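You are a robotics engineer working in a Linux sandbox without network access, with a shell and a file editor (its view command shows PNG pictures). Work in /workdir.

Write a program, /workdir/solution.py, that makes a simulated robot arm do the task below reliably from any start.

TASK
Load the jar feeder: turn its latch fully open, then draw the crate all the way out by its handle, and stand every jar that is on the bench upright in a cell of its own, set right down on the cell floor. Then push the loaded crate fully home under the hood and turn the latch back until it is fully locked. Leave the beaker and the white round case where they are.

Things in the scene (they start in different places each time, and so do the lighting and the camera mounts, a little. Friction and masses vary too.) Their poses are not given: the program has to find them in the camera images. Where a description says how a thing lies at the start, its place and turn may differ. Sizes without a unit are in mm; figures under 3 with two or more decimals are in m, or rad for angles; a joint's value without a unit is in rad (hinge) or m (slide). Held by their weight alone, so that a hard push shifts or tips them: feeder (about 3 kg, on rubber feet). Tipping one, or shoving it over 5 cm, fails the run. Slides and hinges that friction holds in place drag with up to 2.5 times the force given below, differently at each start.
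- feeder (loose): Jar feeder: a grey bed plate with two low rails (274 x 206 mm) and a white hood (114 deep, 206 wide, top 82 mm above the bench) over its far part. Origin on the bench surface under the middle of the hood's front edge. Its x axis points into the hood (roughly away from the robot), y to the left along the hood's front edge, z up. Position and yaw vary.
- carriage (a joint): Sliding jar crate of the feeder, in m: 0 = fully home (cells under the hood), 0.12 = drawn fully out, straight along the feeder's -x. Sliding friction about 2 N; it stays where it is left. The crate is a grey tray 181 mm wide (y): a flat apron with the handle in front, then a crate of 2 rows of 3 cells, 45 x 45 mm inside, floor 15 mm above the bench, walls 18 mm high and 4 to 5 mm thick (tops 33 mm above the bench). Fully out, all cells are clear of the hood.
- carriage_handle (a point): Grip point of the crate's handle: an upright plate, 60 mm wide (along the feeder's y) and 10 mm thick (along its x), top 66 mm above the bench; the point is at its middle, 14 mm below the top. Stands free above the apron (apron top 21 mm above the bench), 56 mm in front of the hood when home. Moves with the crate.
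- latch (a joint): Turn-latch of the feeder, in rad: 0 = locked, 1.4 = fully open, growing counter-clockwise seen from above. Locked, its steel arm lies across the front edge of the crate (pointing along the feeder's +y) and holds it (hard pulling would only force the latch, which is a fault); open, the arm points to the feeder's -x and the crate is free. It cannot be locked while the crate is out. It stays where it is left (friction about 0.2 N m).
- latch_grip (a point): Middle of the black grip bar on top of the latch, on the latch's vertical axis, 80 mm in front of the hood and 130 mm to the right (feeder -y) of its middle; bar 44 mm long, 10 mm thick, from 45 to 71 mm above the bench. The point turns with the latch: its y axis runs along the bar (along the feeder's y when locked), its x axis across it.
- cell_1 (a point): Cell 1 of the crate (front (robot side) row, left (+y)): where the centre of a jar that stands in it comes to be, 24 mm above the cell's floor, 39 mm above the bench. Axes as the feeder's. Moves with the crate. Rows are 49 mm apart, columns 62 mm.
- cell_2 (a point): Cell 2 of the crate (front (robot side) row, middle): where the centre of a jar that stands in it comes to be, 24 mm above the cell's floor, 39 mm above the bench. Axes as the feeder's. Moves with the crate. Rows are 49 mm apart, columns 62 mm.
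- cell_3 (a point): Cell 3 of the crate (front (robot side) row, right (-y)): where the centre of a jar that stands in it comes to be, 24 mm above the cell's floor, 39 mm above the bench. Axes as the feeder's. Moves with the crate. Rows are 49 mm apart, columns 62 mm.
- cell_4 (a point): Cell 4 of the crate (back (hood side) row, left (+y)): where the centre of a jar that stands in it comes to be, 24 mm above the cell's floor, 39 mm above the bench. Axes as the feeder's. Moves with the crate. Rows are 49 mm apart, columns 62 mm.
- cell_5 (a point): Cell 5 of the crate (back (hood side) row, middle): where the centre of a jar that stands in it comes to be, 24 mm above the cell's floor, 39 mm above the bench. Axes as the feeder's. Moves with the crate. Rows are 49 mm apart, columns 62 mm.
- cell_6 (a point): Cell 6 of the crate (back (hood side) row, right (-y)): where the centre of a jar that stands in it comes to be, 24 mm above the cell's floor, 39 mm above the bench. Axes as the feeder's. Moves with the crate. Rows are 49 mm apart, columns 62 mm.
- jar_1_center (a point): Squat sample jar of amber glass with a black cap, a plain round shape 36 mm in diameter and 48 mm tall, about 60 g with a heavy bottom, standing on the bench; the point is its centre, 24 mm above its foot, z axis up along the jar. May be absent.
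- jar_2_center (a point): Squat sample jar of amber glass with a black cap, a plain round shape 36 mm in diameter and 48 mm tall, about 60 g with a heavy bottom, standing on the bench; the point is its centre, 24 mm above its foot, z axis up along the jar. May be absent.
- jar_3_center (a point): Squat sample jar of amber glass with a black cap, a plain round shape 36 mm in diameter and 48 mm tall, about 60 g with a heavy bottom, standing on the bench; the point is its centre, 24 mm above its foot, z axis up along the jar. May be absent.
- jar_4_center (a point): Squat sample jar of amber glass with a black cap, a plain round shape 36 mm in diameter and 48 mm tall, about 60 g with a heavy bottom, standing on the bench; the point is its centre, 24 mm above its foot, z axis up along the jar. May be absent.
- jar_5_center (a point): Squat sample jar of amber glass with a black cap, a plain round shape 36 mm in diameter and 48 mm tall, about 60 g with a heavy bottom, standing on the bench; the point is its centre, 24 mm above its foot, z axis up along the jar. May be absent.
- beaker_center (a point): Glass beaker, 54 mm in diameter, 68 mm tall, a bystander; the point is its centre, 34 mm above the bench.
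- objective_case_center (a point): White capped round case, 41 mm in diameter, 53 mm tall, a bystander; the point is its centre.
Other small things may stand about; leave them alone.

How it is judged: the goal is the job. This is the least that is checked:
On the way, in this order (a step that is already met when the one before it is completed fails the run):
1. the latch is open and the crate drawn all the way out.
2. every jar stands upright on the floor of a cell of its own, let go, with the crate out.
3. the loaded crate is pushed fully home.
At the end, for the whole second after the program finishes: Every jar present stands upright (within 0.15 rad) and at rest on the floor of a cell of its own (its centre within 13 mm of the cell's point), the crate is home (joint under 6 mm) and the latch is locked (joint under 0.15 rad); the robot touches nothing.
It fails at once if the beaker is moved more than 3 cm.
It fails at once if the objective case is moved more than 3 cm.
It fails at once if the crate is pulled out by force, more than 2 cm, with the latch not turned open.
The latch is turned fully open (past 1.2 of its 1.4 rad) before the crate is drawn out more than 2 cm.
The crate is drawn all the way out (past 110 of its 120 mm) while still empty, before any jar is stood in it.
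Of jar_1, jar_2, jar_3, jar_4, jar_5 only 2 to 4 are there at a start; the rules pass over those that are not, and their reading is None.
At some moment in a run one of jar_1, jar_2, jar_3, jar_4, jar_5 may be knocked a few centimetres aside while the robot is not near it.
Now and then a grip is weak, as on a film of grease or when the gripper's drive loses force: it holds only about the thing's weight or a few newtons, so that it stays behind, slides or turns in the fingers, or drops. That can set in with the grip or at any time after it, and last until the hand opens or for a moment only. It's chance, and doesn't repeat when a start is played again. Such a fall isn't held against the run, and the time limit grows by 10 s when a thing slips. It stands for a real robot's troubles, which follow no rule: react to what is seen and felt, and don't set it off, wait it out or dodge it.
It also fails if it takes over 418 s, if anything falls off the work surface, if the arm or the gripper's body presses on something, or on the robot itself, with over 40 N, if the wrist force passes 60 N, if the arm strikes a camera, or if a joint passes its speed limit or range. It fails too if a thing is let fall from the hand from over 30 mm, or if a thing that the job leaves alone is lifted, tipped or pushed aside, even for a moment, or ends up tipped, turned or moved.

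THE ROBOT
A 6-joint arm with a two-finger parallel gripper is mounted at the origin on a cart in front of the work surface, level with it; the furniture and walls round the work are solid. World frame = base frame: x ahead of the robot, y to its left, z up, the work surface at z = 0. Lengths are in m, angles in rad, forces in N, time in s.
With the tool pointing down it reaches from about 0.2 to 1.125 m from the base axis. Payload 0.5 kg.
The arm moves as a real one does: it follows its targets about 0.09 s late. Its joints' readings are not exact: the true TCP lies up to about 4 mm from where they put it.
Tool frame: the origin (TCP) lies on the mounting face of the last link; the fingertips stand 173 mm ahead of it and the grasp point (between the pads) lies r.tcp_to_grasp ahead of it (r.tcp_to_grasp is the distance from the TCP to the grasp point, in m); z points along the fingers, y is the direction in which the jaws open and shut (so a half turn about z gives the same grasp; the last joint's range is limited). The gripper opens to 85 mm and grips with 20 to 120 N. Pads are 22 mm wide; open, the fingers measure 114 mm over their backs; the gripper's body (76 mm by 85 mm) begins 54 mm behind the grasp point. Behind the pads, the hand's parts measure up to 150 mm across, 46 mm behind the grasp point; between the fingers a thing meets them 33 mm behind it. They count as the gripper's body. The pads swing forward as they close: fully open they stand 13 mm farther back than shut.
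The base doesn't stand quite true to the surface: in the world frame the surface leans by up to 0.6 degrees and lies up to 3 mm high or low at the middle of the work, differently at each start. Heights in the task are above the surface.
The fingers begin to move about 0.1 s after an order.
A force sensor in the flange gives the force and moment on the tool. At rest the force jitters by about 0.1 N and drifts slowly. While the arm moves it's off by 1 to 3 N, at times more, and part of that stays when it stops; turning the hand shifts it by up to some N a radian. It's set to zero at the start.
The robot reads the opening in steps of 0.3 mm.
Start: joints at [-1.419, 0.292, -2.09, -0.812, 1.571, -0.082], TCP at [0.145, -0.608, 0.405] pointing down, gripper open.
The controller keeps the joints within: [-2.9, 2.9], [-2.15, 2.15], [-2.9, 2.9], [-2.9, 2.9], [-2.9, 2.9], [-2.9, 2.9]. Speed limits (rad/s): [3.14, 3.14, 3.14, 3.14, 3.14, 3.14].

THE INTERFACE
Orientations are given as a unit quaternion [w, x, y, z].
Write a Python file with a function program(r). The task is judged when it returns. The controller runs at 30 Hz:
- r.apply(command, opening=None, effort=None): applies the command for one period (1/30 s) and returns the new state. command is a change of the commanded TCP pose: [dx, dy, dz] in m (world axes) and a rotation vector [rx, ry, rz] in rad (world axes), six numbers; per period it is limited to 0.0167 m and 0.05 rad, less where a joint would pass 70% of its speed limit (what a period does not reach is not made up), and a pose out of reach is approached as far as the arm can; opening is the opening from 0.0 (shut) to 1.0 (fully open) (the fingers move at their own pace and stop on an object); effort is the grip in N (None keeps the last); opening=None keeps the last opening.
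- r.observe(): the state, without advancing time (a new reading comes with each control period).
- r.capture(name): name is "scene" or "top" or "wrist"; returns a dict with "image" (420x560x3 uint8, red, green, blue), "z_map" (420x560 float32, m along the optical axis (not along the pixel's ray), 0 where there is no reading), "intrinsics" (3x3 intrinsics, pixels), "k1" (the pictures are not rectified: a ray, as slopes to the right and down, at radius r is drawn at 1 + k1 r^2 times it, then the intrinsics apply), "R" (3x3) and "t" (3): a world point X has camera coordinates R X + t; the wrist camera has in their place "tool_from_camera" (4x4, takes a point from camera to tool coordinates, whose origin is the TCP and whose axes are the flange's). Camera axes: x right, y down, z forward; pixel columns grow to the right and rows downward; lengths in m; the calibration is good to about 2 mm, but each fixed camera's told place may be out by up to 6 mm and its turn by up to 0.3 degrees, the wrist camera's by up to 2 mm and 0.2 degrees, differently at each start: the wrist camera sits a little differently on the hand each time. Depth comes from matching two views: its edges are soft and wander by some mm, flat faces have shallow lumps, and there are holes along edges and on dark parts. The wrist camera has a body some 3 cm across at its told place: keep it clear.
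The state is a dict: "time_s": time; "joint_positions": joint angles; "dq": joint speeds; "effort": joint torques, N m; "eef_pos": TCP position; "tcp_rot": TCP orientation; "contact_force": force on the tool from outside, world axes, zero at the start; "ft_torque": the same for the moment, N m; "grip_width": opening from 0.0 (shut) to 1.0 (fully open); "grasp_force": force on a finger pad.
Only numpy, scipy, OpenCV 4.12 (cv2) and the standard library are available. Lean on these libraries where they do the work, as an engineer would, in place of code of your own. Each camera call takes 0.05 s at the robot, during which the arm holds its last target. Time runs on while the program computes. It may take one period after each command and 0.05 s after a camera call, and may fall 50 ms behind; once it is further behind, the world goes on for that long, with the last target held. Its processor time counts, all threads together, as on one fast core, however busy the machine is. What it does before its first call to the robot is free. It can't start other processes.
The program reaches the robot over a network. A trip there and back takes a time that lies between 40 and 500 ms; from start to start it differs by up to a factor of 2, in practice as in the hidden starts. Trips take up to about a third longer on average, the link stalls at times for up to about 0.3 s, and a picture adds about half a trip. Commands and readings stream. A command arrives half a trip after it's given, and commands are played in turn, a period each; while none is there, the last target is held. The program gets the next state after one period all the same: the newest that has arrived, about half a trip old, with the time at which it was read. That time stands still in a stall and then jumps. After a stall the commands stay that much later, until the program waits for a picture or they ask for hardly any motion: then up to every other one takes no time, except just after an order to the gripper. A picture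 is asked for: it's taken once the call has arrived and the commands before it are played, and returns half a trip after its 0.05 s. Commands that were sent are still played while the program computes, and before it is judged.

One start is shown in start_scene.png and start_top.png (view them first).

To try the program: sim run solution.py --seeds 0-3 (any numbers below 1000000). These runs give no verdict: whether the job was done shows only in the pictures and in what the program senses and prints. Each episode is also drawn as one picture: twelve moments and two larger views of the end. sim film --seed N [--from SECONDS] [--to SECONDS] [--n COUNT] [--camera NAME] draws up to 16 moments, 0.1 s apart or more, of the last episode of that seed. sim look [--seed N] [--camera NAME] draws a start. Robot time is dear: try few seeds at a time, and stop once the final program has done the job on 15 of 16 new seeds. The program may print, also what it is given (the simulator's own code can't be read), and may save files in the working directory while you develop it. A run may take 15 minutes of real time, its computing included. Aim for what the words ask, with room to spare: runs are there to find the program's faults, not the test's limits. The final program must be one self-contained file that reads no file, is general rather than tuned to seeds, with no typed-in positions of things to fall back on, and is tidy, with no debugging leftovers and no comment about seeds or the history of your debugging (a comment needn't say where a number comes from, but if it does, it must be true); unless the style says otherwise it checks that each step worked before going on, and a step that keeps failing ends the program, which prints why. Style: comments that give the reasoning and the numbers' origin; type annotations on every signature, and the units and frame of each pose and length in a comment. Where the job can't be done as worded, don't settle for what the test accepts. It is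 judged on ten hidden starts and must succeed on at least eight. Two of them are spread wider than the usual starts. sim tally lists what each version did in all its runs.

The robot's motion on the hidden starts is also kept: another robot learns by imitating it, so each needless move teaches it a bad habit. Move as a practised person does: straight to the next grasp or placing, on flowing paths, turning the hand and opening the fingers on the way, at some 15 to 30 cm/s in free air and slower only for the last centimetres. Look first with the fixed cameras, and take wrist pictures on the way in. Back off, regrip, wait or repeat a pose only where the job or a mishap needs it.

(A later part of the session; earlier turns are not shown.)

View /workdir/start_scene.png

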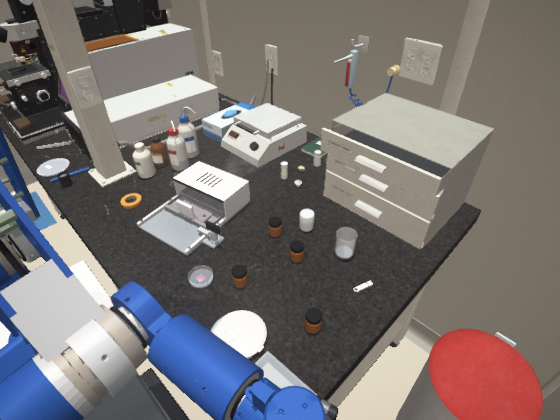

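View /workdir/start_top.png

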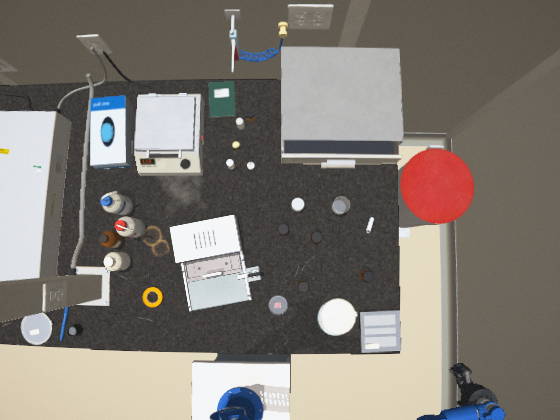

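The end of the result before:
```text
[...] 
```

```bash
cd /workdir && md5sum solution.py && sim run solution.py --seeds 104-107 2>&1 | tee dev/final2.txt
```

```text
017e2fed71c8fe8a9b0a32e42c8f0879  solution.py
seed 104: ran (58.89 s, 0.05 s of it while the program computed)
  peaks (forces smoothed over 0.04 s; joint_speed as a share of its limit): {'wrist_N': 19.84, 'joint_speed': 0.53}
  printed:
    3 jars to load
    done: the jars are loaded, the crate is home and the latch is locked
seed 105: ran (48.99 s, 0.05 s of it while the program computed)
  peaks (forces smoothed over 0.04 s; joint_speed as a share of its limit): {'wrist_N': 17.04, 'joint_speed': 0.47}
  printed:
    2 jars to load
    done: the jars are loaded, the crate is home and the latch is locked
seed 106: ran (68.32 s, 0.11 s of it while the program computed)
  peaks (forces smoothed over 0.04 s; joint_speed as a share of its limit): {'wrist_N': 17.21, 'joint_speed': 0.49}
  printed:
    4 jars to load
    done: the jars are loaded, the crate is home and the latch is locked
seed 107: ran (70.46 s, 0.43 s of it while the program computed)
  peaks (forces smoothed over 0.04 s; joint_speed as a share of its limit): {'wrist_N': 22.58, 'joint_speed': 0.55}
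  printed:
    4 jars to load
    done: the jars are loaded, the crate is home and the latch is locked
seed 104 drawn, picture: /workdir/pics/film_47_104.png
seed 105 drawn, picture: /workdir/pics/film_47_105.png
seed 106 drawn, picture: /workdir/pics/film_47_106.png
seed 107 drawn, picture: /workdir/pics/film_47_107.png
4 run
```

```bash
cd /workdir && cat > dev/sheet.py <<'EOF'
import sys,glob,cv2,numpy as np
rows=[]
for s in sys.argv[1:]:
    f=max(glob.glob('pics/film_*_%s.png'%s),key=lambda p:int(p.split('_')[1])); im=cv2.imread(f)
    a=cv2.resize(im[30:225,60:260],(460,450)); b=cv2.resize(im[480:675,960:1160],(460,450))
    r=np.hstack([a,b,im[675:,150:500],im[675:,720:1060]]); cv2.putText(r,s,(5,25),0,.9,(0,255,0),2); rows.append(r)
cv2.imwrite('pics/sheet.png',np.vstack(rows))
EOF
python3 dev/sheet.py 104 105 106 107; sim run solution.py --seeds 108-111 2>&1 | tee dev/final3.txt
```

View /workdir/pics/sheet.png

```text
seed 108: ran (57.63 s, 0.07 s of it while the program computed)
  peaks (forces smoothed over 0.04 s; joint_speed as a share of its limit): {'wrist_N': 19.44, 'joint_speed': 0.52}
  printed:
    3 jars to load
    done: the jars are loaded, the crate is home and the latch is locked
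seed 109: ran (66.4 s, 0.36 s of it while the program computed)
  peaks (forces smoothed over 0.04 s; joint_speed as a share of its limit): {'wrist_N': 21.11, 'joint_speed': 0.47}
  printed:
    4 jars to load
    done: the jars are loaded, the crate is home and the latch is locked
seed 110: ran (58.42 s, 0.11 s of it while the program computed)
  peaks (forces smoothed over 0.04 s; joint_speed as a share of its limit): {'wrist_N': 15.87, 'joint_speed': 0.51}
  printed:
    3 jars to load
    done: the jars are loaded, the crate is home and the latch is locked
seed 111: ran (50.37 s, 0.3 s of it while the program computed)
  peaks (forces smoothed over 0.04 s; joint_speed as a share of its limit): {'wrist_N': 26.26, 'joint_speed': 0.53}
  printed:
    2 jars to load
    done: the jars are loaded, the crate is home and the latch is locked
seed 108 drawn, picture: /workdir/pics/film_51_108.png
seed 109 drawn, picture: /workdir/pics/film_51_109.png
seed 110 drawn, picture: /workdir/pics/film_51_110.png
seed 111 drawn, picture: /workdir/pics/film_51_111.png
4 run
```

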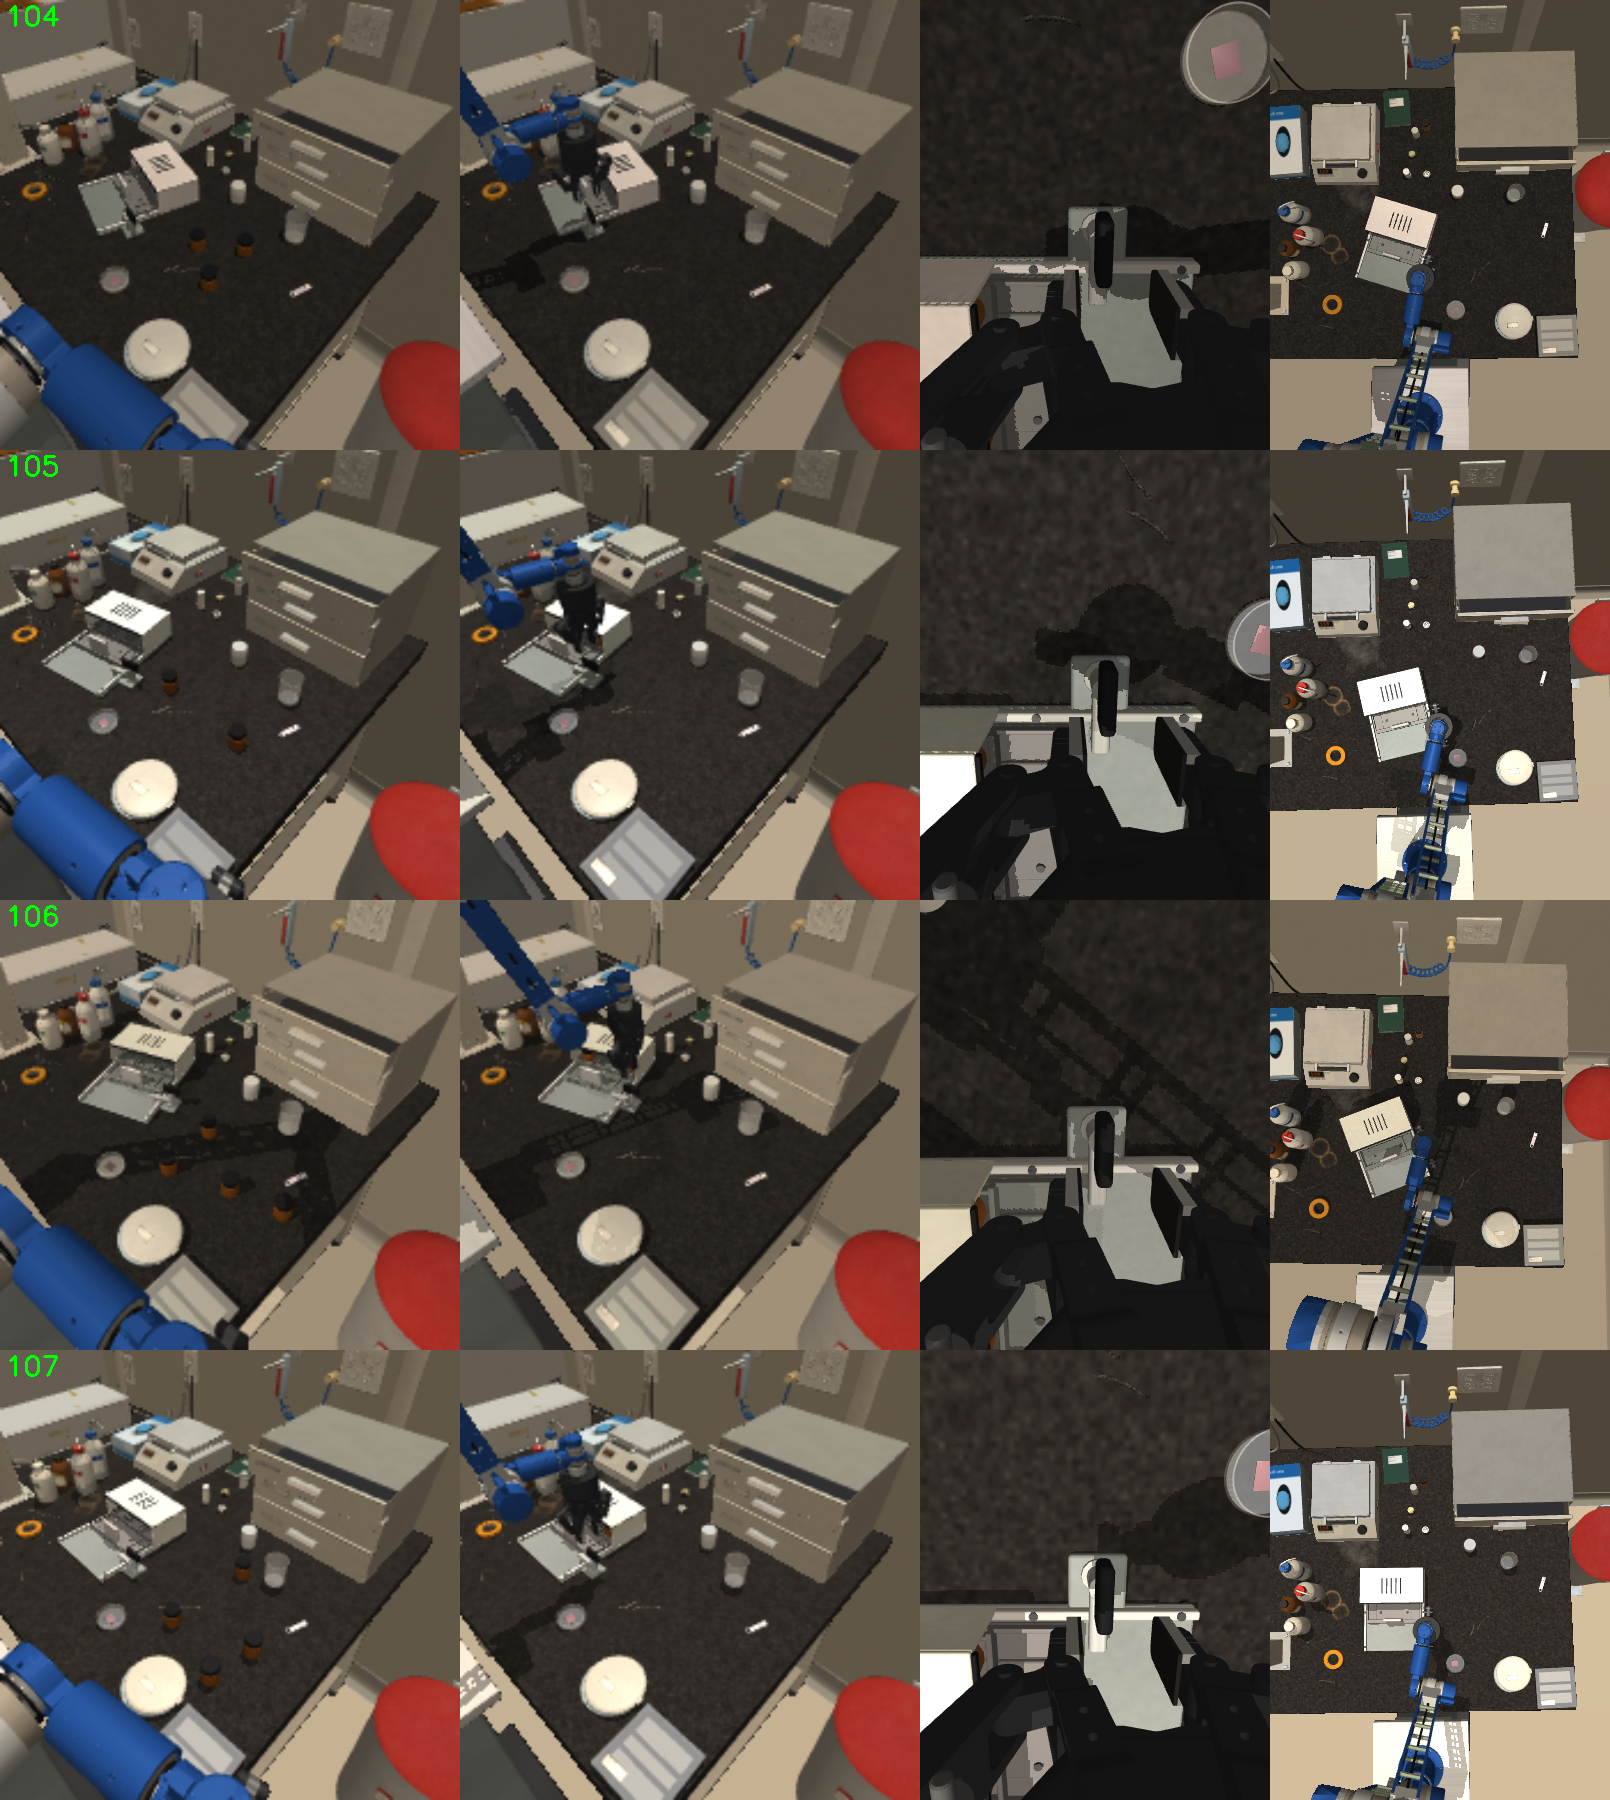

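```bash
cd /workdir && python3 dev/sheet.py 108 109 110 111; sim run solution.py --seeds 112-115 2>&1 | tee dev/final4.txt
```

View /workdir/pics/sheet.png

```text
seed 112: ran (53.96 s, 0.05 s of it while the program computed)
  peaks (forces smoothed over 0.04 s; joint_speed as a share of its limit): {'wrist_N': 24.03, 'joint_speed': 0.54}
  printed:
    2 jars to load
    a jar slipped from the fingers
    done: the jars are loaded, the crate is home and the latch is locked
seed 113: ran (47.42 s, 0.16 s of it while the program computed)
  peaks (forces smoothed over 0.04 s; joint_speed as a share of its limit): {'wrist_N': 18.87, 'joint_speed': 0.47}
  printed:
    2 jars to load
    done: the jars are loaded, the crate is home and the latch is locked
seed 114: ran (65.63 s)
  peaks (forces smoothed over 0.04 s; joint_speed as a share of its limit): {'wrist_N': 16.41, 'joint_speed': 0.48}
  printed:
    3 jars to load
    a jar slipped from the fingers
    done: the jars are loaded, the crate is home and the latch is locked
seed 115: ran (69.87 s, 0.13 s of it while the program computed)
  peaks (forces smoothed over 0.04 s; joint_speed as a share of its limit): {'wrist_N': 20.95, 'joint_speed': 0.47}
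  printed:
    4 jars to load
    done: the jars are loaded, the crate is home and the latch is locked
seed 112 drawn, picture: /workdir/pics/film_55_112.png
seed 113 drawn, picture: /workdir/pics/film_55_113.png
seed 114 drawn, picture: /workdir/pics/film_55_114.png
seed 115 drawn, picture: /workdir/pics/film_55_115.png
4 run
```

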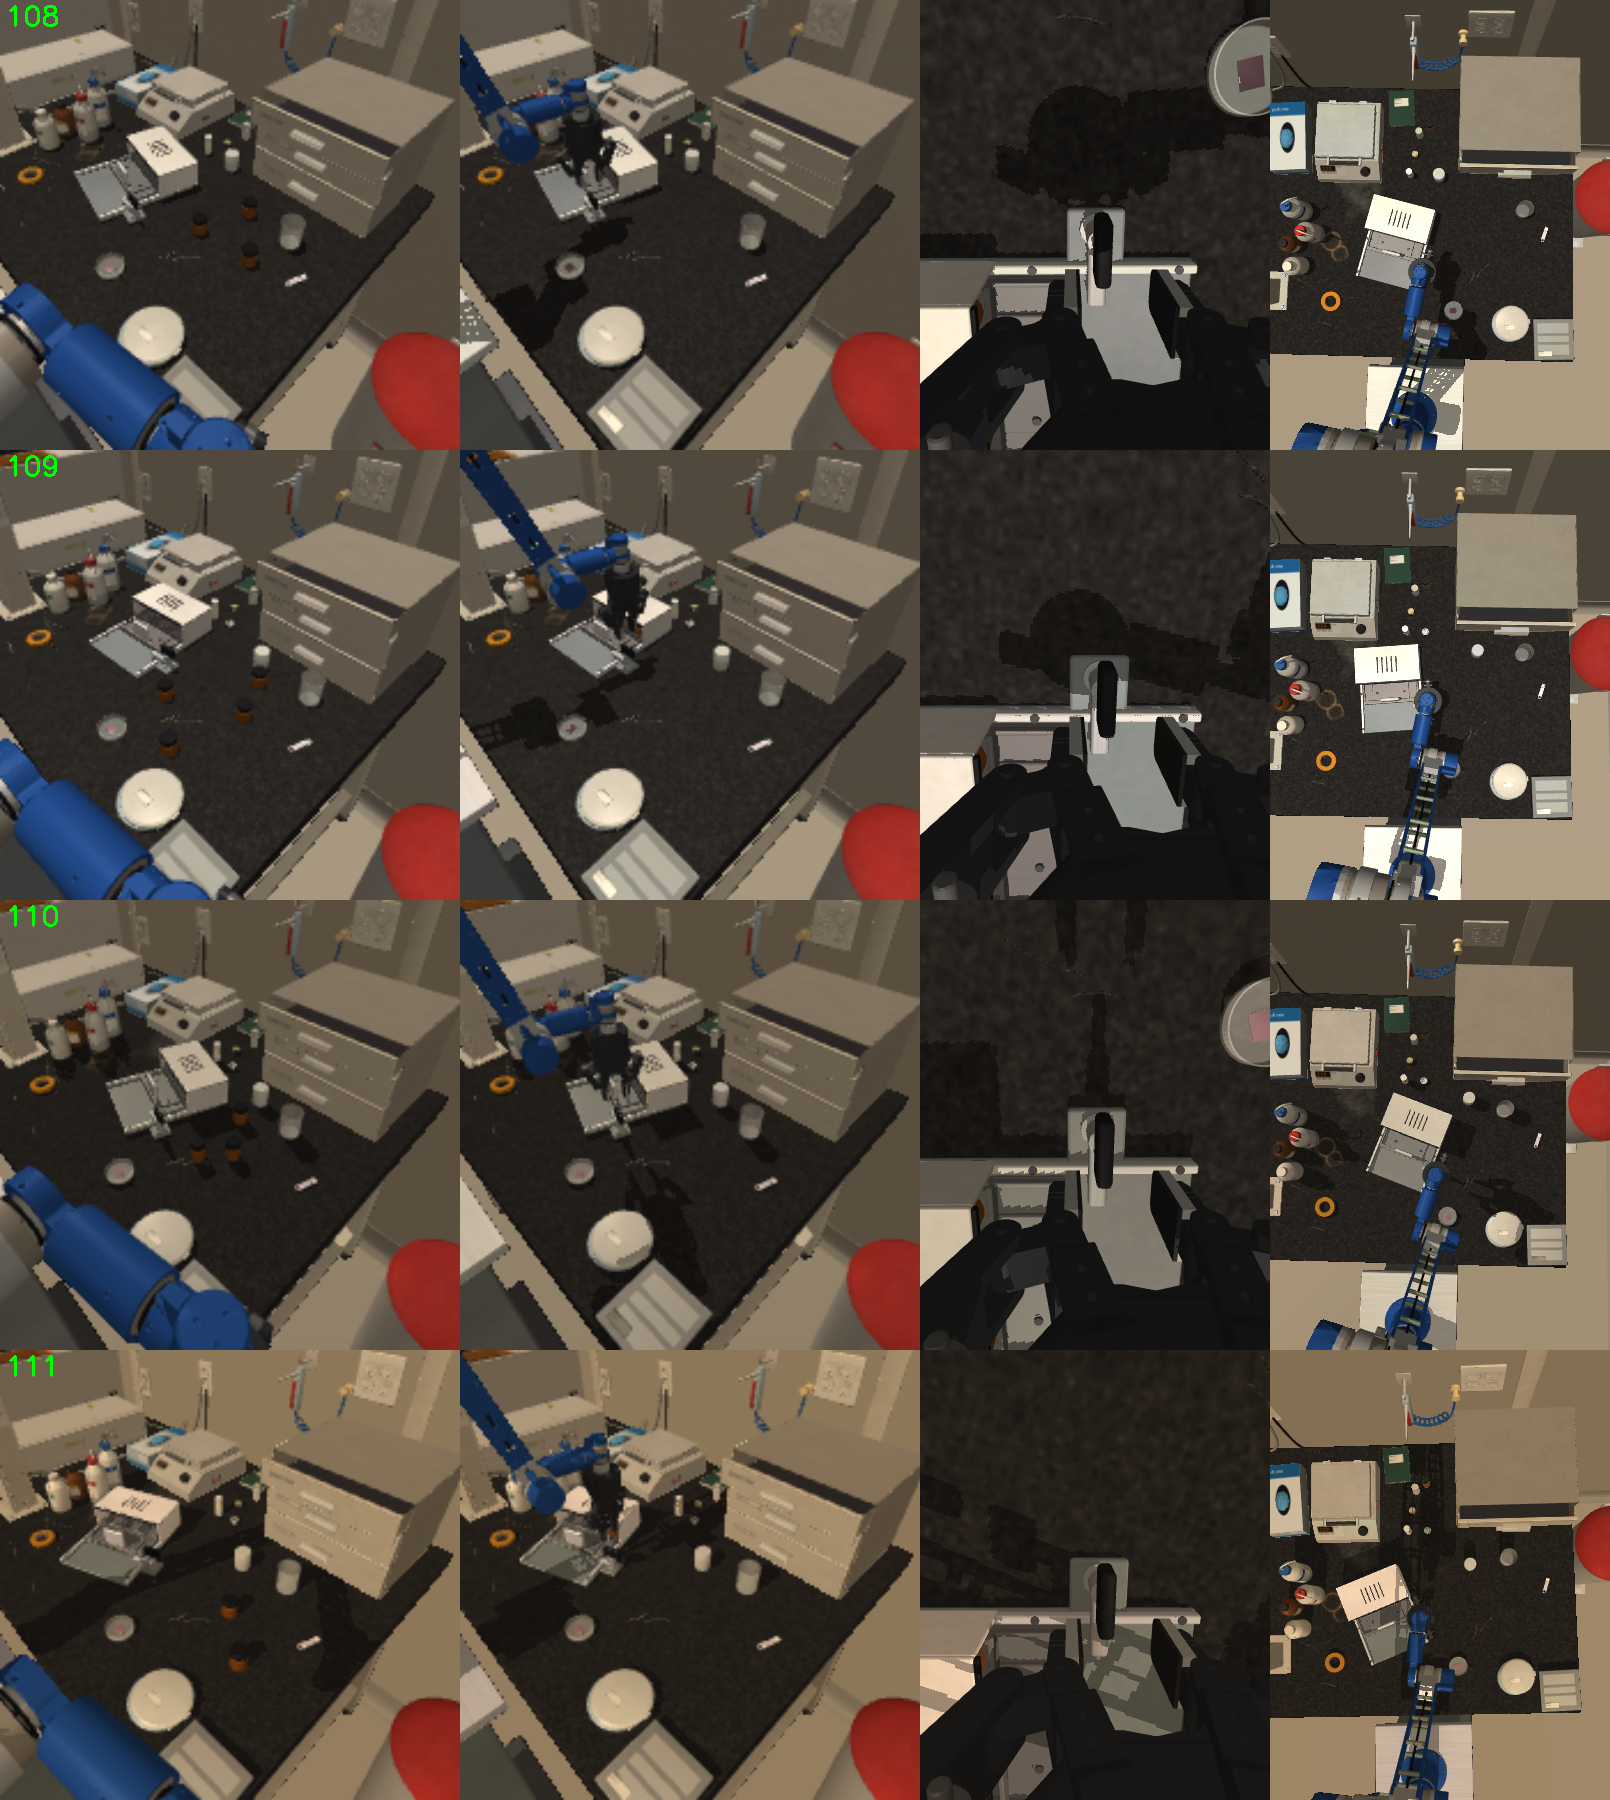

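```bash
cd /workdir && python3 dev/sheet.py 112 113 114 115; sim run solution.py --seeds 116-119 2>&1 | tee dev/final5.txt
```

View /workdir/pics/sheet.png

```text
seed 116: ran (61.25 s, 0.33 s of it while the program computed)
  peaks (forces smoothed over 0.04 s; joint_speed as a share of its limit): {'wrist_N': 13.25, 'joint_speed': 0.55}
  printed:
    3 jars to load
    done: the jars are loaded, the crate is home and the latch is locked
seed 117: ran (70.69 s, 0.23 s of it while the program computed)
  peaks (forces smoothed over 0.04 s; joint_speed as a share of its limit): {'wrist_N': 23.4, 'joint_speed': 0.48}
  printed:
    4 jars to load
    done: the jars are loaded, the crate is home and the latch is locked
seed 118: ran (71.32 s, 0.23 s of it while the program computed)
  peaks (forces smoothed over 0.04 s; joint_speed as a share of its limit): {'wrist_N': 17.45, 'joint_speed': 0.54}
  printed:
    4 jars to load
    done: the jars are loaded, the crate is home and the latch is locked
seed 119: ran (67.76 s)
  peaks (forces smoothed over 0.04 s; joint_speed as a share of its limit): {'wrist_N': 16.6, 'joint_speed': 0.47}
  printed:
    3 jars to load
    a jar slipped from the fingers
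    done: the jars are loaded, the crate is home and the latch is locked
seed 116 drawn, picture: /workdir/pics/film_59_116.png
seed 117 drawn, picture: /workdir/pics/film_59_117.png
seed 118 drawn, picture: /workdir/pics/film_59_118.png
seed 119 drawn, picture: /workdir/pics/film_59_119.png
4 run
```

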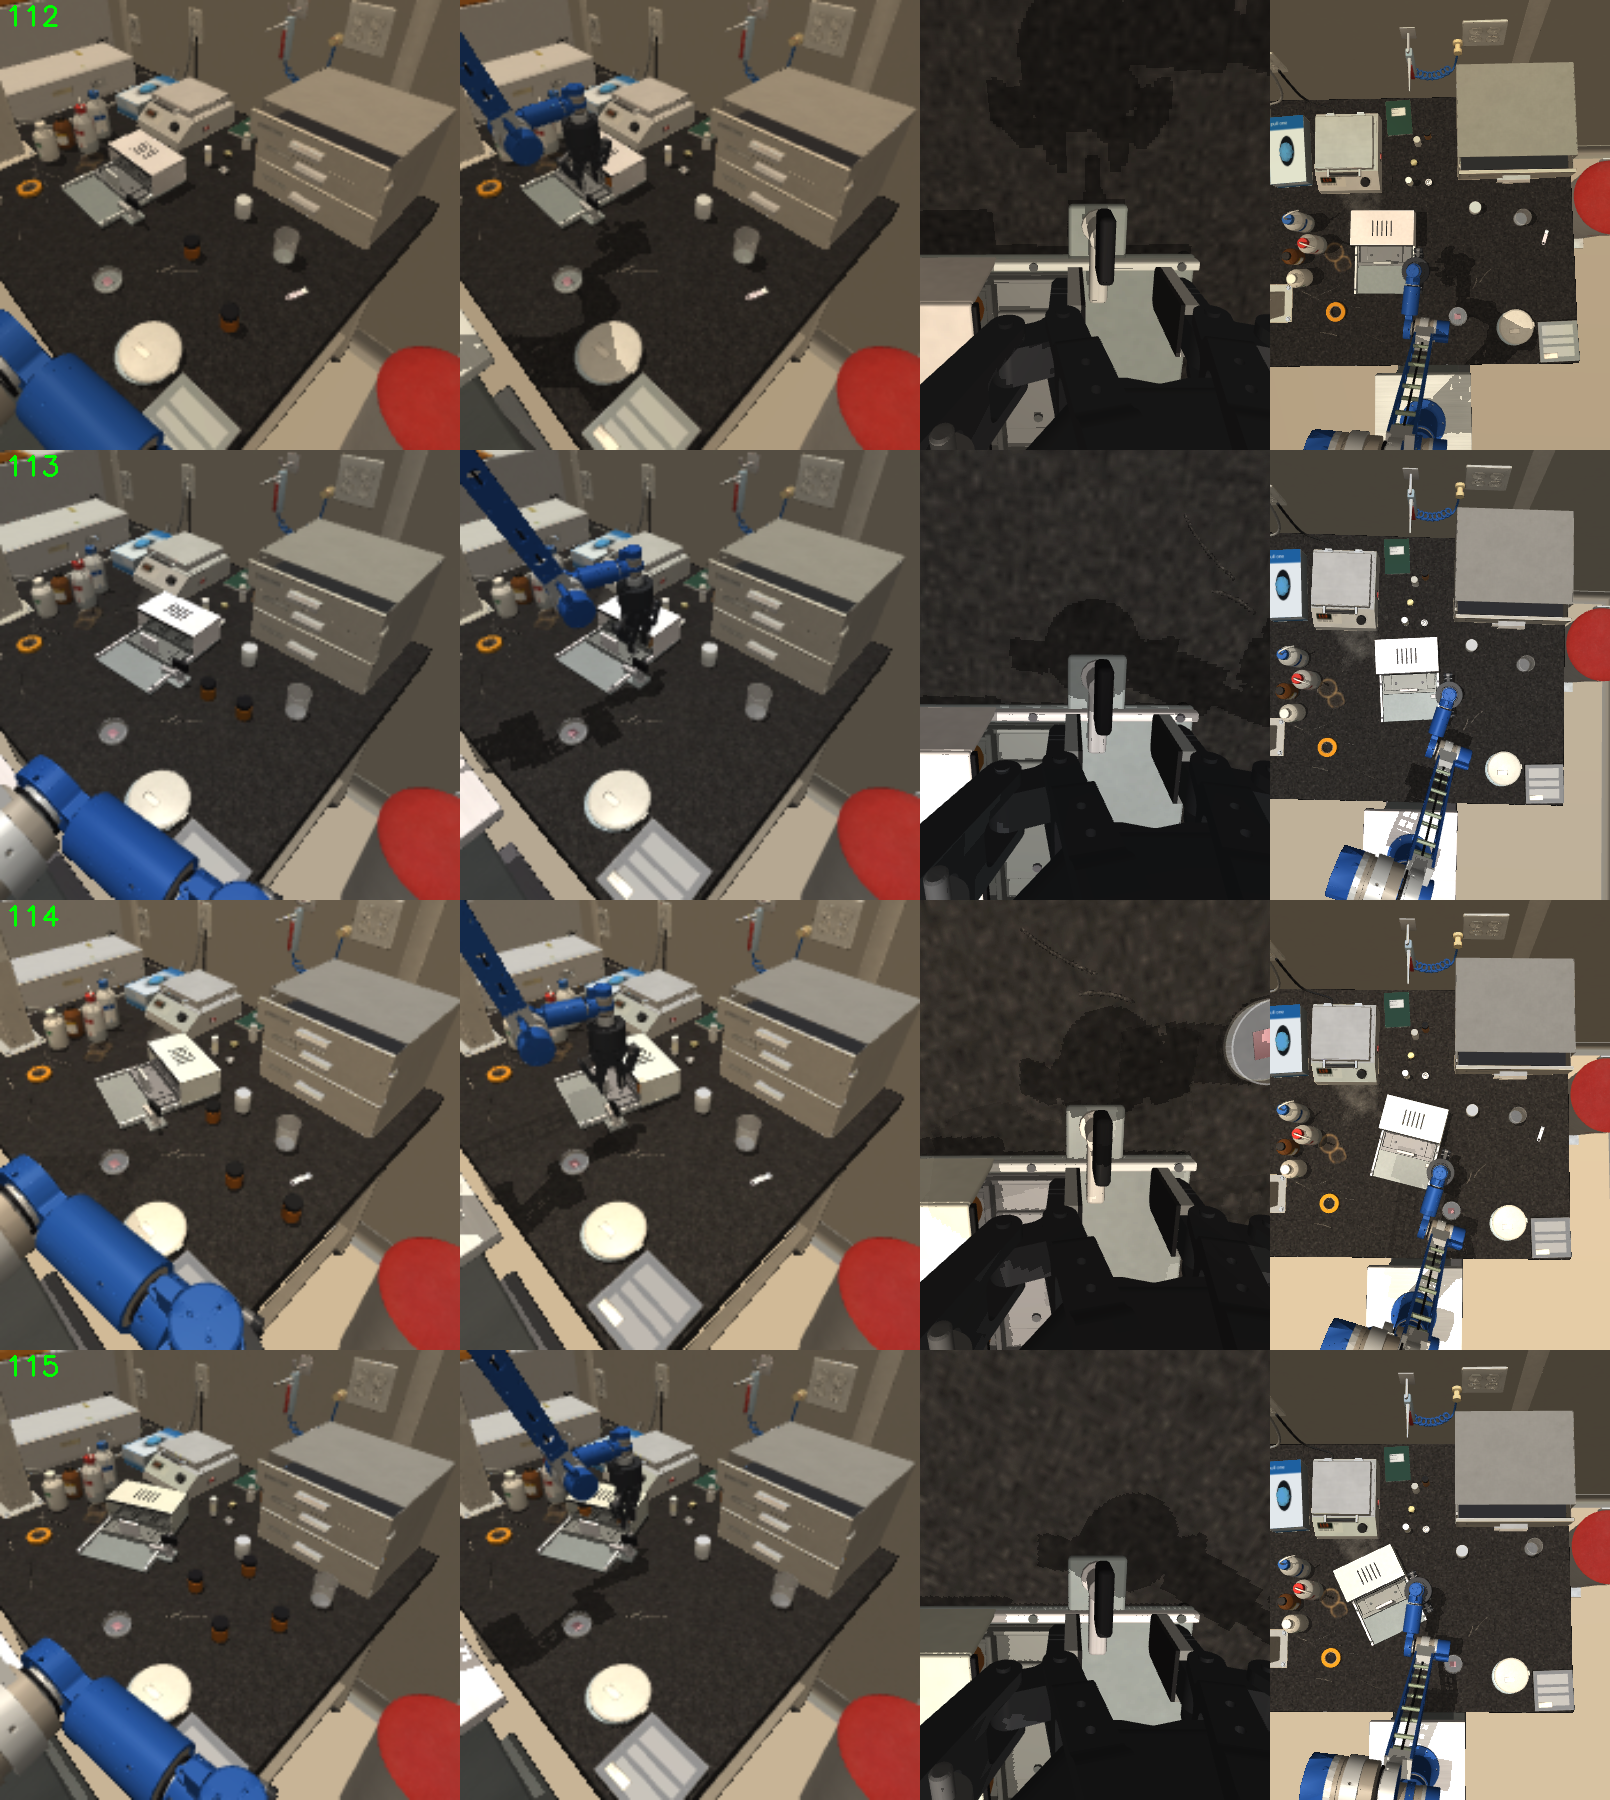

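```bash
cd /workdir && python3 dev/sheet.py 116 117 118 119; md5sum solution.py; sim tally; grep -niE "seed|debug|open\(" solution.py; for s in 112 114 119; do ls pics/film_*_$s.png; done
```

View /workdir/pics/sheet.png

View /workdir/pics/film_59_119.png

```text
017e2fed71c8fe8a9b0a32e42c8f0879  solution.py
versions 1-7: 25 runs
version 8, dev/t.py: 1 runs, on seeds 8; peak wrist force 16 N, highest fall 78 mm, largest shift of a thing to be left alone 0 mm
version 9, dev/t.py: 3 runs, on seeds 0-2; peak wrist force 29 N, highest fall 68 mm, largest shift of a thing to be left alone 0 mm
version 10, dev/t.py: 2 runs, on seeds 0-1; peak wrist force 19 N, highest fall 50 mm, largest shift of a thing to be left alone 0 mm
version 11, dev/t.py: 1 runs, on seeds 3; peak wrist force 16 N, highest fall 30 mm, largest shift of a thing to be left alone 0 mm
version 12, dev/t.py: 1 runs, on seeds 5; peak wrist force 21 N, highest fall 40 mm, largest shift of a thing to be left alone 0 mm
version 13, dev/t.py: 1 runs, on seeds 5; peak wrist force 21 N, highest fall 43 mm, largest shift of a thing to be left alone 0 mm
version 14, dev/t.py: 2 runs, on seeds 10-11; peak wrist force 19 N, highest fall 43 mm, largest shift of a thing to be left alone 0 mm
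version 15, dev/t.py: 1 runs, on seeds 4; peak wrist force 19 N, highest fall 50 mm, largest shift of a thing to be left alone 0 mm
version 16, solution.py: 4 runs, on seeds 100-103; peak wrist force 60 N, highest fall 0 mm, largest shift of a thing to be left alone 0 mm
version 17, dev/t.py: 1 runs, on seeds 100; peak wrist force 61 N, highest fall 0 mm, largest shift of a thing to be left alone 0 mm
version 18, dev/t.py: 1 runs, on seeds 100; peak wrist force 23 N, highest fall 0 mm, largest shift of a thing to be left alone 0 mm
version 19, solution.py as it stands: 16 runs, on seeds 104-119; peak wrist force 26 N, highest fall 0 mm, largest shift of a thing to be left alone 0 mm
pics/film_55_112.png
pics/film_55_114.png
pics/film_59_119.png
```

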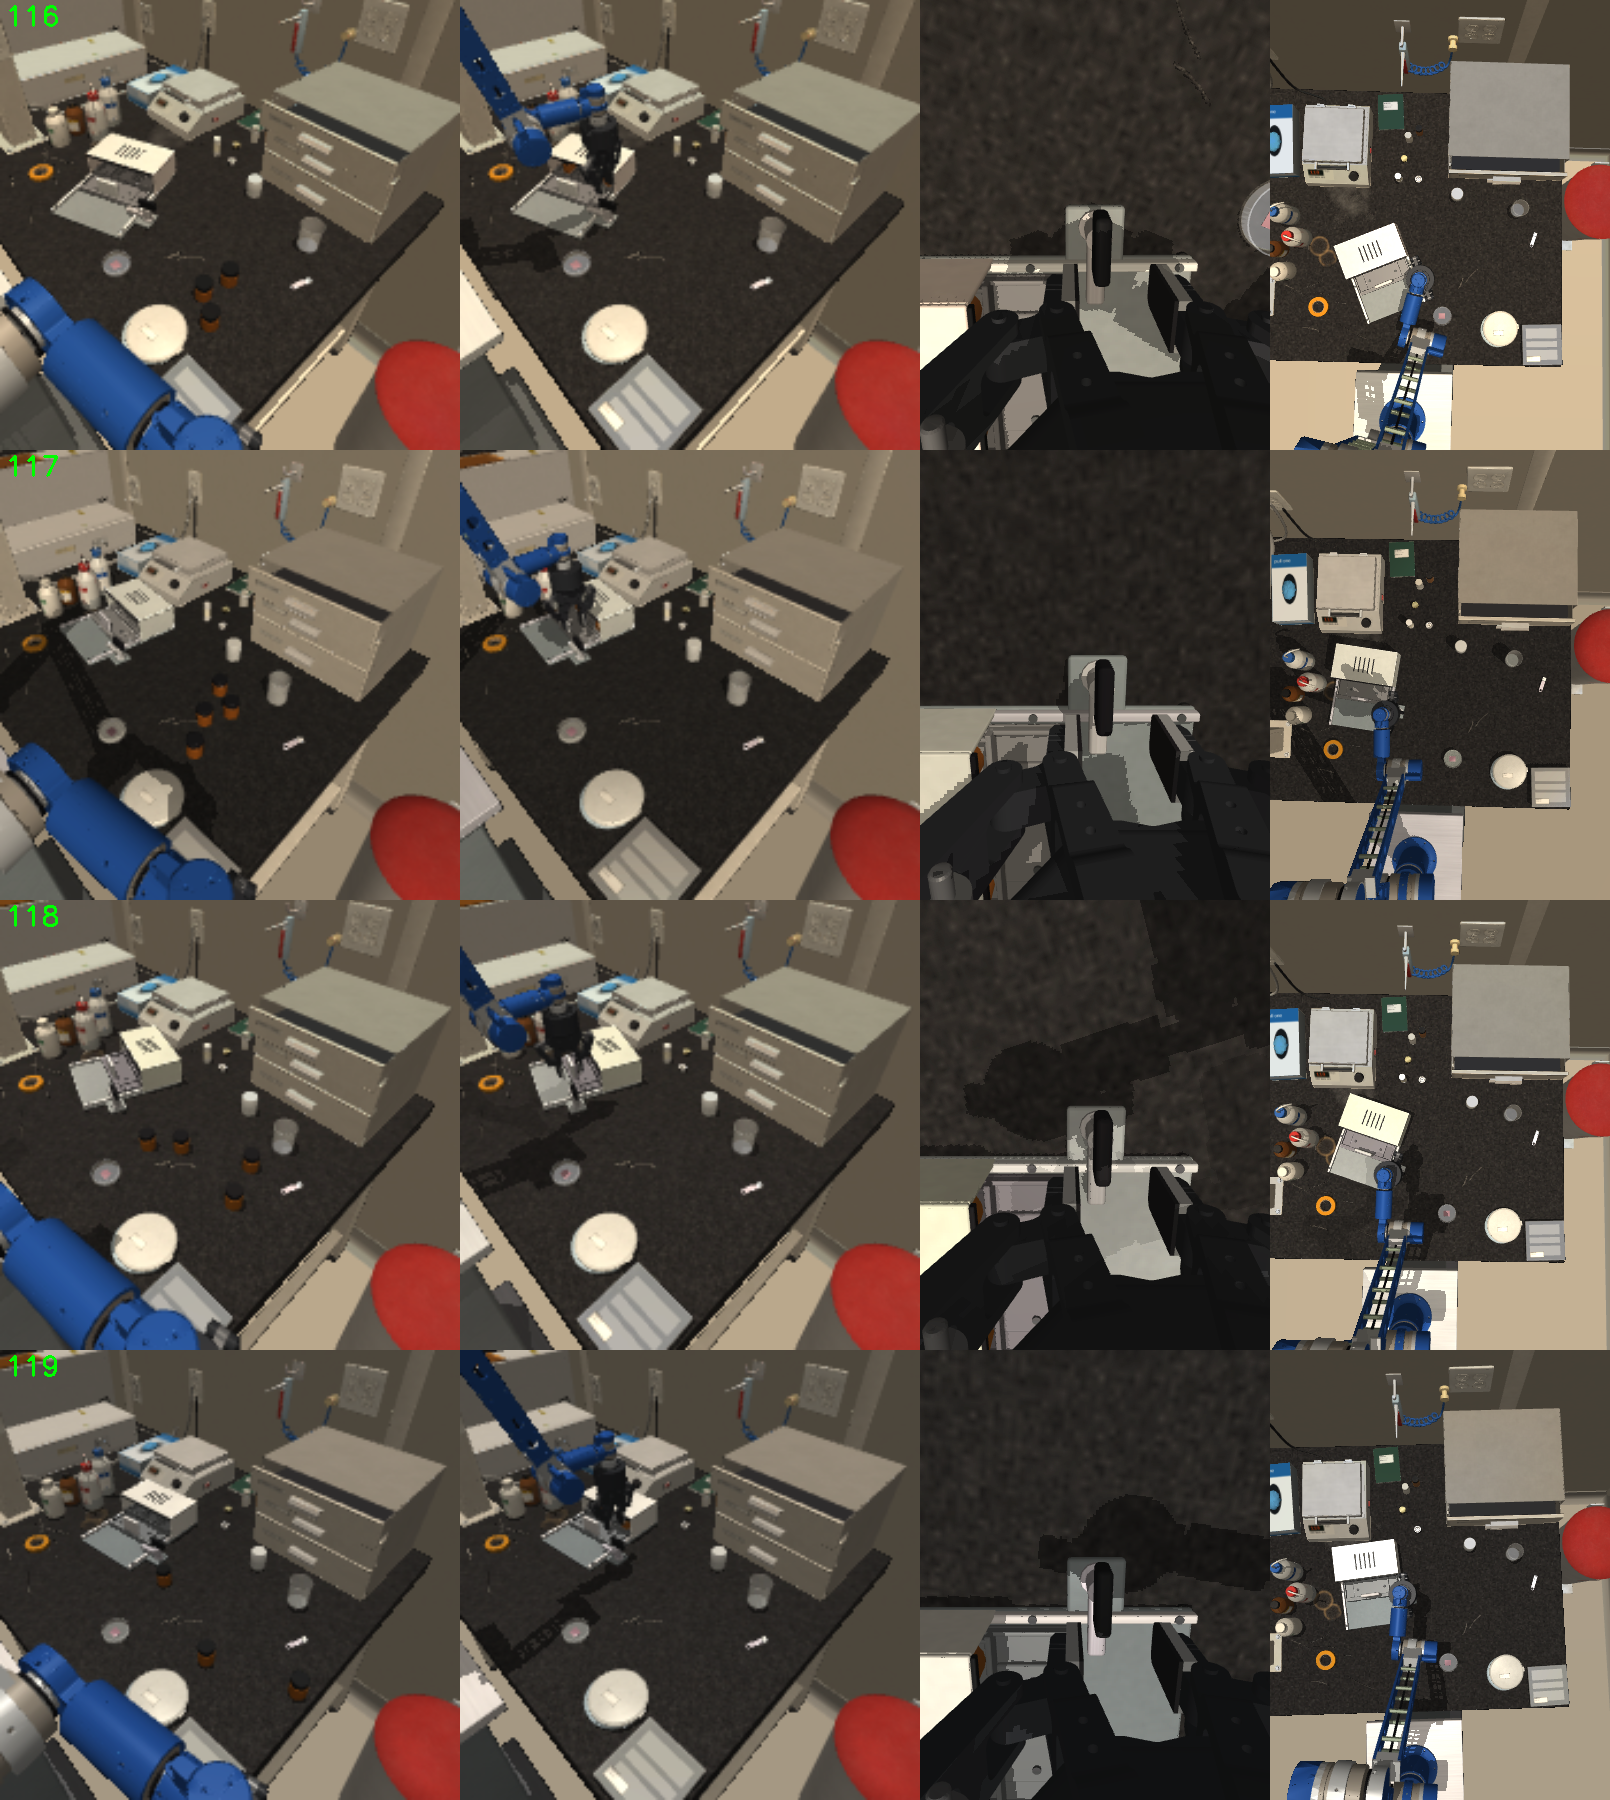

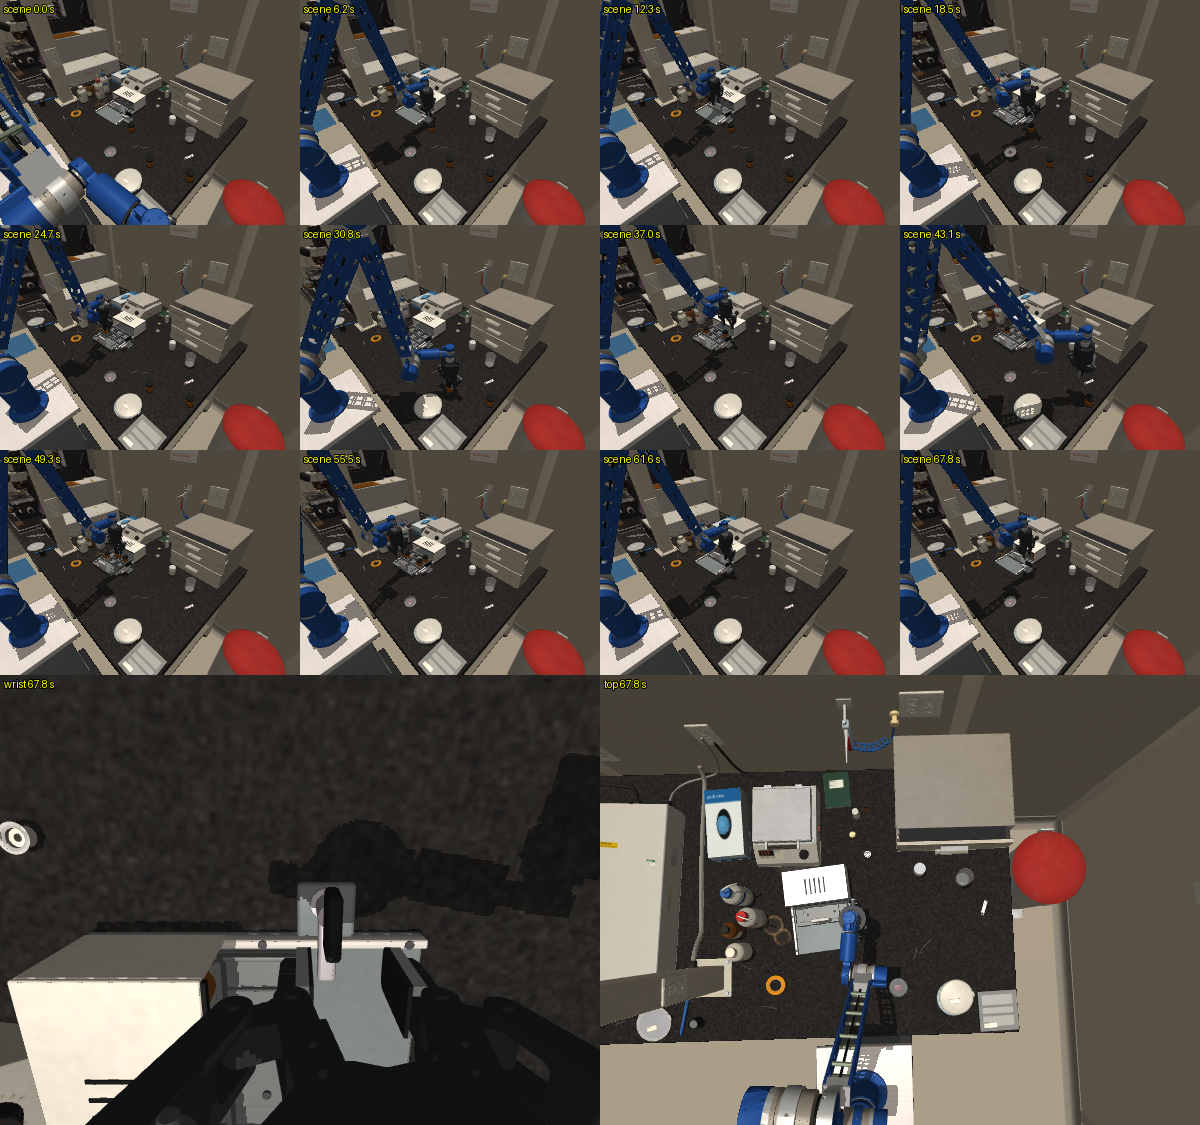

